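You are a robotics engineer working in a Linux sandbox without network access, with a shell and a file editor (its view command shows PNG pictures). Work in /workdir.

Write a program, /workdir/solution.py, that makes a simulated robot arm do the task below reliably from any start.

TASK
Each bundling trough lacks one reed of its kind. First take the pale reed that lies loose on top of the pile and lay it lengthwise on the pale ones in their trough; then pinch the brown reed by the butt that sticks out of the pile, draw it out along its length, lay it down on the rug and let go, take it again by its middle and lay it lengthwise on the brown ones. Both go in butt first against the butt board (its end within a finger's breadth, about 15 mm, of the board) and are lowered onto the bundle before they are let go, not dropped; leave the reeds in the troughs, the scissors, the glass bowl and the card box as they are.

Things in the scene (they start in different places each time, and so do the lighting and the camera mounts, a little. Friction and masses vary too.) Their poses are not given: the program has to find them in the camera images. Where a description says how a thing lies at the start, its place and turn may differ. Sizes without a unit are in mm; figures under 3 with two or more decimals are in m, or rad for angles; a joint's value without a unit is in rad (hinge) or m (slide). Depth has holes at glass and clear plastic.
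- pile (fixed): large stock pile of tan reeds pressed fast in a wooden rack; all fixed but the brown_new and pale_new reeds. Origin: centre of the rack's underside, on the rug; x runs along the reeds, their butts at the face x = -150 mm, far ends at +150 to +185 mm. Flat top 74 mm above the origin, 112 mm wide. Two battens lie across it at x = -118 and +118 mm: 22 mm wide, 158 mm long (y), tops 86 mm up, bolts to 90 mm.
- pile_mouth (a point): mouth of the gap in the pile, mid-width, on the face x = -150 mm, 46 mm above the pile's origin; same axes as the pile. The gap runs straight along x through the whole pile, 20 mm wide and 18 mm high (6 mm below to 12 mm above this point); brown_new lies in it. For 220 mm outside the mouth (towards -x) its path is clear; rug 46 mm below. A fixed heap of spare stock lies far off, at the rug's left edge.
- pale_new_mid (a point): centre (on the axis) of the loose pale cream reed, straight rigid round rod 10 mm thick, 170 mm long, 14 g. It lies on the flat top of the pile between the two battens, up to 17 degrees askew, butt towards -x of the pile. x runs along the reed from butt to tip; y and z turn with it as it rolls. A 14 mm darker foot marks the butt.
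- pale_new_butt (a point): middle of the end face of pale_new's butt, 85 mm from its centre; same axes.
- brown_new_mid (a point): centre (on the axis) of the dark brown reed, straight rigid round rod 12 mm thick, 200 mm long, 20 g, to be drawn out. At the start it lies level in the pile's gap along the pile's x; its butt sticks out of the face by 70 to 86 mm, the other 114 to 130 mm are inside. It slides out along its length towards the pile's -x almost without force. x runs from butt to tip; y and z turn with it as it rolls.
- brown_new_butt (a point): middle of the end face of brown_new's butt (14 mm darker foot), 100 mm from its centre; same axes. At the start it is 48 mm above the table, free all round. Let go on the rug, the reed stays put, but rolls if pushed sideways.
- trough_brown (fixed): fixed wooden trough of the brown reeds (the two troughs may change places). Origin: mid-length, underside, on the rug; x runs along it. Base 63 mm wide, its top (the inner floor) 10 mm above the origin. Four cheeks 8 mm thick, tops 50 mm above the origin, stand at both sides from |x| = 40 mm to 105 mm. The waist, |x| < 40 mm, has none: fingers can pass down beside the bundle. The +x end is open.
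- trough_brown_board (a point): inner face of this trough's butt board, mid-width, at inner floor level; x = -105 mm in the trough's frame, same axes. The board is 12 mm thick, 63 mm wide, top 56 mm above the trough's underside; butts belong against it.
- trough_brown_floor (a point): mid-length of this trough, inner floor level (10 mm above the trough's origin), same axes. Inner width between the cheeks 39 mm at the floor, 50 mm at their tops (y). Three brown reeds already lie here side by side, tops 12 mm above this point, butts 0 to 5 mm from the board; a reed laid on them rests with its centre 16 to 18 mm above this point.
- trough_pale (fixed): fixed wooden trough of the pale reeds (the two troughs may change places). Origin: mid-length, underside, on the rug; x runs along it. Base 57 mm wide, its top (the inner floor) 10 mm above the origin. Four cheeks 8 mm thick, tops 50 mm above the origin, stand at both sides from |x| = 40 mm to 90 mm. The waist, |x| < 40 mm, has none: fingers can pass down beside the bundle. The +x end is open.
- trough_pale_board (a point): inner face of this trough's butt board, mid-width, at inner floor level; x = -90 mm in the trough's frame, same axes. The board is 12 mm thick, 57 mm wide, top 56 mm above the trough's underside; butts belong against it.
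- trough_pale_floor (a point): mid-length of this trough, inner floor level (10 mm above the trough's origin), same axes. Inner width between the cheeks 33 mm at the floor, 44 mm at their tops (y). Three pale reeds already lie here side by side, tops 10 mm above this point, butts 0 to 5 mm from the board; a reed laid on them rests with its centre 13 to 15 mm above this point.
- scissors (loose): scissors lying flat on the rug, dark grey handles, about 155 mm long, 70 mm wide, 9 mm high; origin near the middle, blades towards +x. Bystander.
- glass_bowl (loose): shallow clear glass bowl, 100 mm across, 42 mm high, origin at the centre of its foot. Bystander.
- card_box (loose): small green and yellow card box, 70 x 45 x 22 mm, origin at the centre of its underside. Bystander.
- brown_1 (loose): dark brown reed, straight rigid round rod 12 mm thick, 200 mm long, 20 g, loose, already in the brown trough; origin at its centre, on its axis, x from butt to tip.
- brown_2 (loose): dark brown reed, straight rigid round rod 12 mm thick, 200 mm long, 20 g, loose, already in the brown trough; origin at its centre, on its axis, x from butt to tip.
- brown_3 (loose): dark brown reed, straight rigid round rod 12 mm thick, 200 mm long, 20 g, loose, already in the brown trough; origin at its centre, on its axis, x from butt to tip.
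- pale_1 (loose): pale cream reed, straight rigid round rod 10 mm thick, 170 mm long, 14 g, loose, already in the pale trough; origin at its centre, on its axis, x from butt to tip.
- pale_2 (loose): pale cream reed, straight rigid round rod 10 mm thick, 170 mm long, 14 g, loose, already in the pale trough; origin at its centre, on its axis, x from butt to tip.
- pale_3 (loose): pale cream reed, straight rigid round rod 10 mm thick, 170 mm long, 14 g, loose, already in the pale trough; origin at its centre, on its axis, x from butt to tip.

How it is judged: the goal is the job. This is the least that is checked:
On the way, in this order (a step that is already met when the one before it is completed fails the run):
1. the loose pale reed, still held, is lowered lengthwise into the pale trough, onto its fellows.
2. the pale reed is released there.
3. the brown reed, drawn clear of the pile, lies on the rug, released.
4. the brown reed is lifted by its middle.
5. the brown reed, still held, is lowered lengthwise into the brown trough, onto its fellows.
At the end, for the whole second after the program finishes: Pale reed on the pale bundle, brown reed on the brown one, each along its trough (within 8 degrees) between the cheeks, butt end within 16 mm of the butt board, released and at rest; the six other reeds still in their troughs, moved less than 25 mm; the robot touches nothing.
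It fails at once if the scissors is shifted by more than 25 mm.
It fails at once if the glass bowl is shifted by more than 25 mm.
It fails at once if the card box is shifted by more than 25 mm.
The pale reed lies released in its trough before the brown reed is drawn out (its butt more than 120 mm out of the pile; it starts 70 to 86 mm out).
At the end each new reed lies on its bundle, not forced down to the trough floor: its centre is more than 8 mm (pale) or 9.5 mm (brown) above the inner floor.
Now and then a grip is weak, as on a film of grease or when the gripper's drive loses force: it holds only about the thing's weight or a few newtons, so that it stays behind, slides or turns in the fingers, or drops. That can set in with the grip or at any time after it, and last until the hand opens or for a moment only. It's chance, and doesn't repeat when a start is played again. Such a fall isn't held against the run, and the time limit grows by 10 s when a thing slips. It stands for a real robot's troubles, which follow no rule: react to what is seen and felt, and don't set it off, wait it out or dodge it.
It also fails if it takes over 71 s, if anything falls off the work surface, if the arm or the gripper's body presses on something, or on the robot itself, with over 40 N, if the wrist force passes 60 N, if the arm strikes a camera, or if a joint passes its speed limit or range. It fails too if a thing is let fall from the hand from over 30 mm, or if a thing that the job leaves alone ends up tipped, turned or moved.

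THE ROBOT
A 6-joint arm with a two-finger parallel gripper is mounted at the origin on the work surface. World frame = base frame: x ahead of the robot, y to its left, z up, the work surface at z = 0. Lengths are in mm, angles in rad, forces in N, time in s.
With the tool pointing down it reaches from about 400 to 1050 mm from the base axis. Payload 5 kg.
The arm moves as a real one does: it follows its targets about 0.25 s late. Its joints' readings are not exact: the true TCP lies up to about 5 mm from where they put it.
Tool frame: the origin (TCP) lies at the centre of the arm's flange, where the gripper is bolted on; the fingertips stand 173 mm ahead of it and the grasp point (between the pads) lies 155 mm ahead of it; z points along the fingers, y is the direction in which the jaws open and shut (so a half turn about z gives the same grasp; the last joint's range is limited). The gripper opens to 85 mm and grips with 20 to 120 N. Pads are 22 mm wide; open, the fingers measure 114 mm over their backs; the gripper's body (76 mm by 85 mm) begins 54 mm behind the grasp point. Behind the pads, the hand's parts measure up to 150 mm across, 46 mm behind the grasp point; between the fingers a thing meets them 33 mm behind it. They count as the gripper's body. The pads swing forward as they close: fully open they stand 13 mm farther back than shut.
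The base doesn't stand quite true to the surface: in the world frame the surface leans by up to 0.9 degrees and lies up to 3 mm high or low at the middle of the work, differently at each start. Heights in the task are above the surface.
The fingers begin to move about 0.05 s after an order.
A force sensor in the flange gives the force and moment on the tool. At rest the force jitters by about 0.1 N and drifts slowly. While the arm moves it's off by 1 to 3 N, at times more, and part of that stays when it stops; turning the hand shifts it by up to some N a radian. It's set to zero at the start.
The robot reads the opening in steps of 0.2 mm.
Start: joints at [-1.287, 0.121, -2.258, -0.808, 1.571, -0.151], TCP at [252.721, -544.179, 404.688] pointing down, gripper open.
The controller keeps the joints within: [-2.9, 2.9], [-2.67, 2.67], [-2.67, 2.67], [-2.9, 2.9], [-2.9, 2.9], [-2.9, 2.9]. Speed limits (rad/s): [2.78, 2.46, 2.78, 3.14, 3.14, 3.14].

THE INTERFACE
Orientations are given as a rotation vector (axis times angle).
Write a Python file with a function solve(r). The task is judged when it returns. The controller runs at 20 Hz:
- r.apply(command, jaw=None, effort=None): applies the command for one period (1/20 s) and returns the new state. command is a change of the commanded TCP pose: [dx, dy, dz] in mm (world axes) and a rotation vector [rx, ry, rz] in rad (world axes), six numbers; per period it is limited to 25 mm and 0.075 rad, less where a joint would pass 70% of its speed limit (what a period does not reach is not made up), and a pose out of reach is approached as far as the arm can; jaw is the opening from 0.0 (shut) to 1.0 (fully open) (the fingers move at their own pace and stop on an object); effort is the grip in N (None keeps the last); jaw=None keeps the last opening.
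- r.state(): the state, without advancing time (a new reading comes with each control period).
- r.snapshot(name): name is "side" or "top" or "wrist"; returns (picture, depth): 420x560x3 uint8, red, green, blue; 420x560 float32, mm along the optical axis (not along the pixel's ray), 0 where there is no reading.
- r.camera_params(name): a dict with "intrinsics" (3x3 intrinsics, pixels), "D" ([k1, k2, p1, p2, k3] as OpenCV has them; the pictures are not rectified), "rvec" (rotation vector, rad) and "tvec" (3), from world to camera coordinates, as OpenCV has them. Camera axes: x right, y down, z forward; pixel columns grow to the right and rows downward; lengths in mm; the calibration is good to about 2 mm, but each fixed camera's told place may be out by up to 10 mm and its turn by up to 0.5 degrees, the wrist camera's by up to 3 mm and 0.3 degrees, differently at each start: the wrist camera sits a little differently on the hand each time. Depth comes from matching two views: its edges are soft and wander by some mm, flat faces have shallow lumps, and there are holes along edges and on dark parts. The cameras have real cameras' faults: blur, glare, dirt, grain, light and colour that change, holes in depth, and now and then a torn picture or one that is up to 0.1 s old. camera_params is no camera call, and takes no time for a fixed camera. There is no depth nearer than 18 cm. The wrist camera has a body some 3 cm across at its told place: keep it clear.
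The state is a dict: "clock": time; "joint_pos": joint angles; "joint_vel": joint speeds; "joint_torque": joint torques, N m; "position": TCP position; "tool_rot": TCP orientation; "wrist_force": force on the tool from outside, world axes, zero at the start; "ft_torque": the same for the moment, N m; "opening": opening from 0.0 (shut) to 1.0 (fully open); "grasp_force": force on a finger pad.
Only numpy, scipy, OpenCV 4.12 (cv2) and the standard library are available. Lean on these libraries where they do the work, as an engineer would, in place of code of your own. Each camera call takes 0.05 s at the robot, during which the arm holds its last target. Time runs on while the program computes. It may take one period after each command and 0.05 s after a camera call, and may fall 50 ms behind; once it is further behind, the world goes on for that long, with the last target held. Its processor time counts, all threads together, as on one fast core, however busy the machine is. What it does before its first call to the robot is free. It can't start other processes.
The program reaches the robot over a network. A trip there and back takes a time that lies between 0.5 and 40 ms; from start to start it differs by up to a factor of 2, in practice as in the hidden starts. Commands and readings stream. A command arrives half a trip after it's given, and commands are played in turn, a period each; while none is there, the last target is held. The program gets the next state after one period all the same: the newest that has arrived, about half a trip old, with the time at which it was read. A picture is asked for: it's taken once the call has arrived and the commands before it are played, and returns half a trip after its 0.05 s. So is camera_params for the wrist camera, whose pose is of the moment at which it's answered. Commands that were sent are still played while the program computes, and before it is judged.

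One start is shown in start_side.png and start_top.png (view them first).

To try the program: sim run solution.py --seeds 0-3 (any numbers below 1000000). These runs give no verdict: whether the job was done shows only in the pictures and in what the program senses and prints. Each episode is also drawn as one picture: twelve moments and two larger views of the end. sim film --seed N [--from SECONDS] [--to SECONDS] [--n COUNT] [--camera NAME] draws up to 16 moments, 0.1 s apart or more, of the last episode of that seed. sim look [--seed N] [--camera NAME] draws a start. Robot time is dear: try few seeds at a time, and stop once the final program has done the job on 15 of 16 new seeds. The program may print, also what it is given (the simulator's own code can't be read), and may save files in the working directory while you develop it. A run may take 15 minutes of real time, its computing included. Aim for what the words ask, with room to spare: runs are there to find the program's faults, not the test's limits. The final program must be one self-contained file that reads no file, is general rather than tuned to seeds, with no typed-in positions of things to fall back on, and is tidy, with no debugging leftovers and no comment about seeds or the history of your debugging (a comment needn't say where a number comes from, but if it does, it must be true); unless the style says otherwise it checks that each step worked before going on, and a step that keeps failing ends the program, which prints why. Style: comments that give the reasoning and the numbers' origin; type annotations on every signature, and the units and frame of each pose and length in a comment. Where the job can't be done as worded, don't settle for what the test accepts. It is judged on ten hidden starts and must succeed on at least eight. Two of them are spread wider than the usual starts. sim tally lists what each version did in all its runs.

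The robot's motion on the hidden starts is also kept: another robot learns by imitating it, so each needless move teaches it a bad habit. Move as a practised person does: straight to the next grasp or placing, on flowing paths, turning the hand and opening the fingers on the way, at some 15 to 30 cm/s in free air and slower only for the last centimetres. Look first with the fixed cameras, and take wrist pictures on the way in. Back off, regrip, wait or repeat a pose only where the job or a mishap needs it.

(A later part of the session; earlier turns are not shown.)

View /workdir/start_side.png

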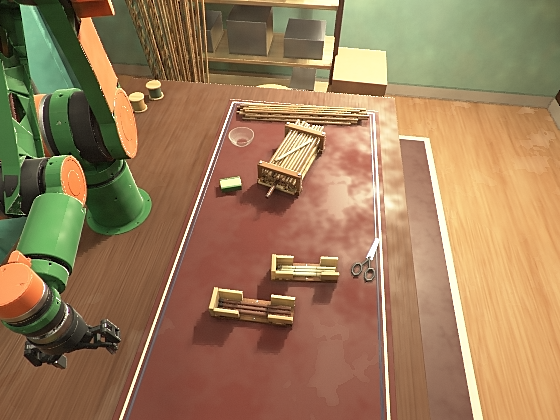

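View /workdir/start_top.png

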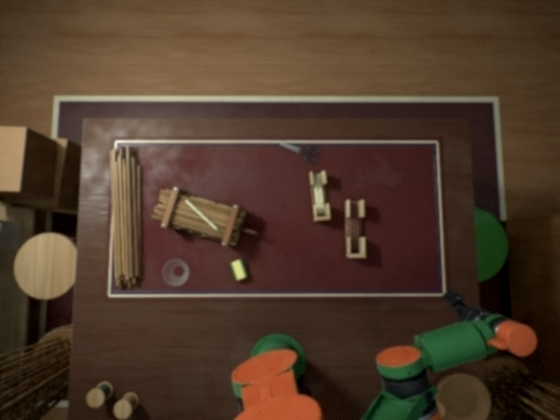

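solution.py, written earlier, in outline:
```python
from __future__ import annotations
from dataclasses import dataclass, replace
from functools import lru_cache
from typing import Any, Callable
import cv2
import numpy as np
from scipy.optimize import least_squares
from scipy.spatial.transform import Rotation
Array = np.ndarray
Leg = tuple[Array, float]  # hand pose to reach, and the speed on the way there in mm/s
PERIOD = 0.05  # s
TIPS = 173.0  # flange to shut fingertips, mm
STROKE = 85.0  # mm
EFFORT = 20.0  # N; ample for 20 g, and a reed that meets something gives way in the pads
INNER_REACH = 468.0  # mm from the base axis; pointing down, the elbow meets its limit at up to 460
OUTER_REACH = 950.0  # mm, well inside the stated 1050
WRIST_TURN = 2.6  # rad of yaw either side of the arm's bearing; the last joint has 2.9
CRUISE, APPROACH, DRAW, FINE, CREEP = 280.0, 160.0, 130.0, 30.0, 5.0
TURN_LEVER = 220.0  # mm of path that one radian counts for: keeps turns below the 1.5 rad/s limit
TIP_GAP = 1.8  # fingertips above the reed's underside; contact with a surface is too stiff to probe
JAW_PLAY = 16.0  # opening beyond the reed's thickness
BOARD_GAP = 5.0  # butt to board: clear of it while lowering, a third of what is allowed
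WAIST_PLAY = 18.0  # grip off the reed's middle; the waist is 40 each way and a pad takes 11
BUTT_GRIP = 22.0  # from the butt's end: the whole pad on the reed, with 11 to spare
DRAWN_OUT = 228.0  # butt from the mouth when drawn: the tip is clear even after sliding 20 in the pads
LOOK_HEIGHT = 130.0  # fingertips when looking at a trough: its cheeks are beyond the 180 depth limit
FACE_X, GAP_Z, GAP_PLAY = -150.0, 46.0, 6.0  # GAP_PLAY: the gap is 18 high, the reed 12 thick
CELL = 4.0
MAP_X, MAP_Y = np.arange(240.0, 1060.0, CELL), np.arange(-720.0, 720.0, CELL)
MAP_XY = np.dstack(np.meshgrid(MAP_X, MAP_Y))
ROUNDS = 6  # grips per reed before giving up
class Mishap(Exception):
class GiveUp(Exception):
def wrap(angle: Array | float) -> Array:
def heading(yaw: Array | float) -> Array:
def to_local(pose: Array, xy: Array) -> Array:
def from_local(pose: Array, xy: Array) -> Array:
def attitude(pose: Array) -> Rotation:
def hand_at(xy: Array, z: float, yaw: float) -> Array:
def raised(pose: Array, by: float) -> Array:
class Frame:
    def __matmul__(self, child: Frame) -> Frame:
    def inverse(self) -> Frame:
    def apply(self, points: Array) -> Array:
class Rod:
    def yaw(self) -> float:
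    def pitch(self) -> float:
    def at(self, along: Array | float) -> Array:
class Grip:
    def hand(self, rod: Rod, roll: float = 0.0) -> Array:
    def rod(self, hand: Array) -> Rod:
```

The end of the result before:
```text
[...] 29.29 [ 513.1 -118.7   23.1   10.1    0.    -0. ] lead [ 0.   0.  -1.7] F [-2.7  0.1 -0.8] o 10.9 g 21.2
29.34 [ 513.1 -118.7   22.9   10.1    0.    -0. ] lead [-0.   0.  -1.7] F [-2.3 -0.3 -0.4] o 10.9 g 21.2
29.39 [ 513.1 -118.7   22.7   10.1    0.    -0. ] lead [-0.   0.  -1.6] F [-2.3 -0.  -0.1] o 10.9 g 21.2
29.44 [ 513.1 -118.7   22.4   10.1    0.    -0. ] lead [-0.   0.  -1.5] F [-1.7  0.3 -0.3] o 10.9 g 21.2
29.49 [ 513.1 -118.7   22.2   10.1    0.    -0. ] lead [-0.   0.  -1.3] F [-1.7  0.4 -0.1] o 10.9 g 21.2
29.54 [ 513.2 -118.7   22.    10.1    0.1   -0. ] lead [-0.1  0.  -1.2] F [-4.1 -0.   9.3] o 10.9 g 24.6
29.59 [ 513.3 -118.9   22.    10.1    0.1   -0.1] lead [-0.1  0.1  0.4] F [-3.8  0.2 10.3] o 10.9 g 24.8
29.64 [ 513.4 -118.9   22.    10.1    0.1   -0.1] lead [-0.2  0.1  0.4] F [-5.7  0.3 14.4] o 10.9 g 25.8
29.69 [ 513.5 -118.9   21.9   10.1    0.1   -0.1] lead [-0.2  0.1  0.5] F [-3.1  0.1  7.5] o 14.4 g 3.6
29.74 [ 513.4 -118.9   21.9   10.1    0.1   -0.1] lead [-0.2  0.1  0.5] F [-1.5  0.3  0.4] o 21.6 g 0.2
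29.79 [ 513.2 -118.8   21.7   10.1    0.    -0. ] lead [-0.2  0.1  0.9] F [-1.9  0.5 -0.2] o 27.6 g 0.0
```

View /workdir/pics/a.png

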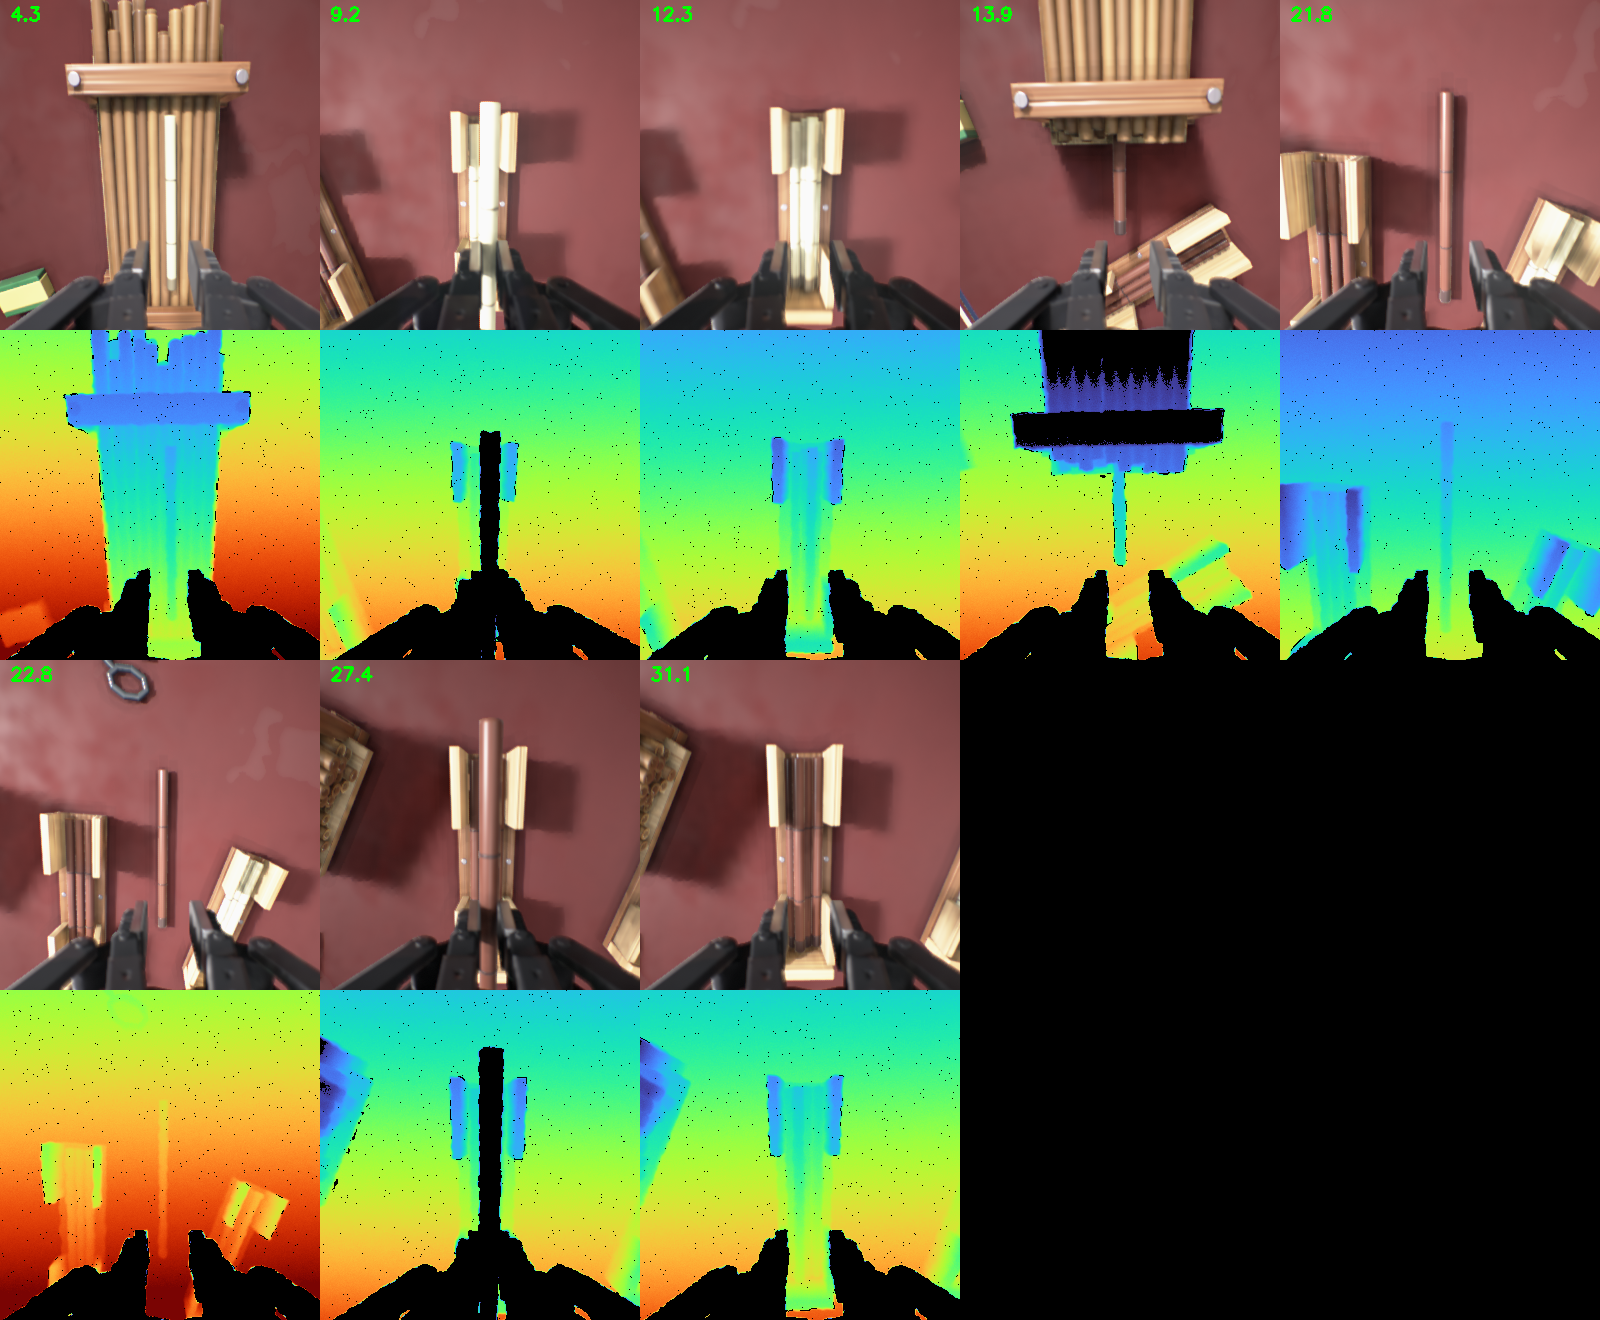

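```bash
cd /workdir; cat > rp.py <<'E'
import pickle,sys,time
import solution as S
from solution import *
np.set_printoptions(precision=2,suppress=True,linewidth=200)
def load(k):
    log,shots,_=pickle.load(open(f'data/s{k}.pkl','rb'))
    class Fake:
        def __init__(s): s.q=[x for x in shots if 'im' in x]
        def state(s): return shots[0]['after']
        def camera_params(s,n): return [x for x in shots if 'p' in x and x['name']==n][0]['p']
        def snapshot(s,n): x=s.q.pop(0); return x['im'],x['dep']
    f=Fake(); j=Job(f); return j,f.q
def view(j,a):
    j.arm.state=a['after']; v=j.wrist_view(a['dep'],j.arm.tool()@j.mount); j.arm.rug=v.rug; return v
E
cat > t6.py <<'E'
from rp import *
j,q=load(13625)
m=S.measure_rod
def mm(v,r,p,l):
    o=m(v,r,p,l); print('   cand',l,o); return o
S.measure_rod=mm
j.brown.rod=Rod(np.array([596,-212,6.]),np.array([.97,.25,0]))
for a in q[4:6]:
    v=view(j,a); print(find_rod(v,j.brown,j.all_but(j.brown),150))
    own=to_local(np.array([595.8,-212,.253]),v.points[...,:2]); k=v.valid&(abs(own[...,1])<2)&(abs(own[...,0])<115); x=own[k][:,0]; z=v.points[k][:,2]
    print([(int(s),round(float(np.median(z[abs(x-s)<1.5])),1)) for s in list(range(-110,-85,3))+list(range(90,112,3))])
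E
python3 t6.py
```

```text
   cand Rod(mid=array([ 612.15, -209.47,   10.86]), axis=array([ 0.97,  0.25, -0.  ])) None
   cand Rod(mid=array([ 597.83, -299.87,    8.77]), axis=array([ 1.  , -0.08,  0.01])) (Rod(mid=array([ 534.33, -293.76,    1.56]), axis=array([ 0.99, -0.1 ,  0.05])), np.float64(151.01499837471664))
   cand Rod(mid=array([ 607.56, -349.95,   43.21]), axis=array([ 1.  , -0.07, -0.  ])) None
Rod(mid=array([ 534.33, -293.76,    1.56]), axis=array([ 0.99, -0.1 ,  0.05]))
[(-110, 0.1), (-107, 1.0), (-104, 1.4), (-101, 3.6), (-98, 9.0), (-95, 11.1), (-92, 11.9), (-89, 11.6), (-86, 11.2), (90, 11.7), (93, 11.4), (96, 11.4), (99, 11.3), (102, 11.4), (105, 9.7), (108, 0.2), (111, -0.2)]
   cand Rod(mid=array([ 604.29, -209.81,   10.45]), axis=array([0.97, 0.25, 0.  ])) (Rod(mid=array([ 595.79, -212.02,    6.  ]), axis=array([0.97, 0.25, 0.  ])), np.float64(201.3023361414643))
   cand Rod(mid=array([ 589.7 , -299.06,    9.04]), axis=array([ 1.  , -0.08,  0.01])) (Rod(mid=array([ 529.56, -293.75,    2.9 ]), axis=array([ 1.  , -0.09,  0.02])), np.float64(161.8529441582617))
   cand Rod(mid=array([ 605.18, -299.03,   47.29]), axis=array([ 1.  , -0.08, -0.01])) (Rod(mid=array([ 530.48, -292.48,   41.31]), axis=array([ 1.  , -0.09, -0.01])), np.float64(163.73448358028676))
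   cand Rod(mid=array([ 602.05, -349.37,   43.03]), axis=array([ 1.  , -0.07,  0.01])) None
Rod(mid=array([ 595.79, -212.02,    6.  ]), axis=array([0.97, 0.25, 0.  ]))
[(-110, 0.3), (-107, 1.7), (-104, 4.7), (-101, 9.3), (-98, 11.7), (-95, 11.0), (-92, 11.7), (-89, 11.9), (-86, 12.1), (90, 11.0), (93, 11.9), (96, 11.5), (99, 11.3), (102, 3.8), (105, 0.1), (108, 0.4), (111, -1.1)]
```

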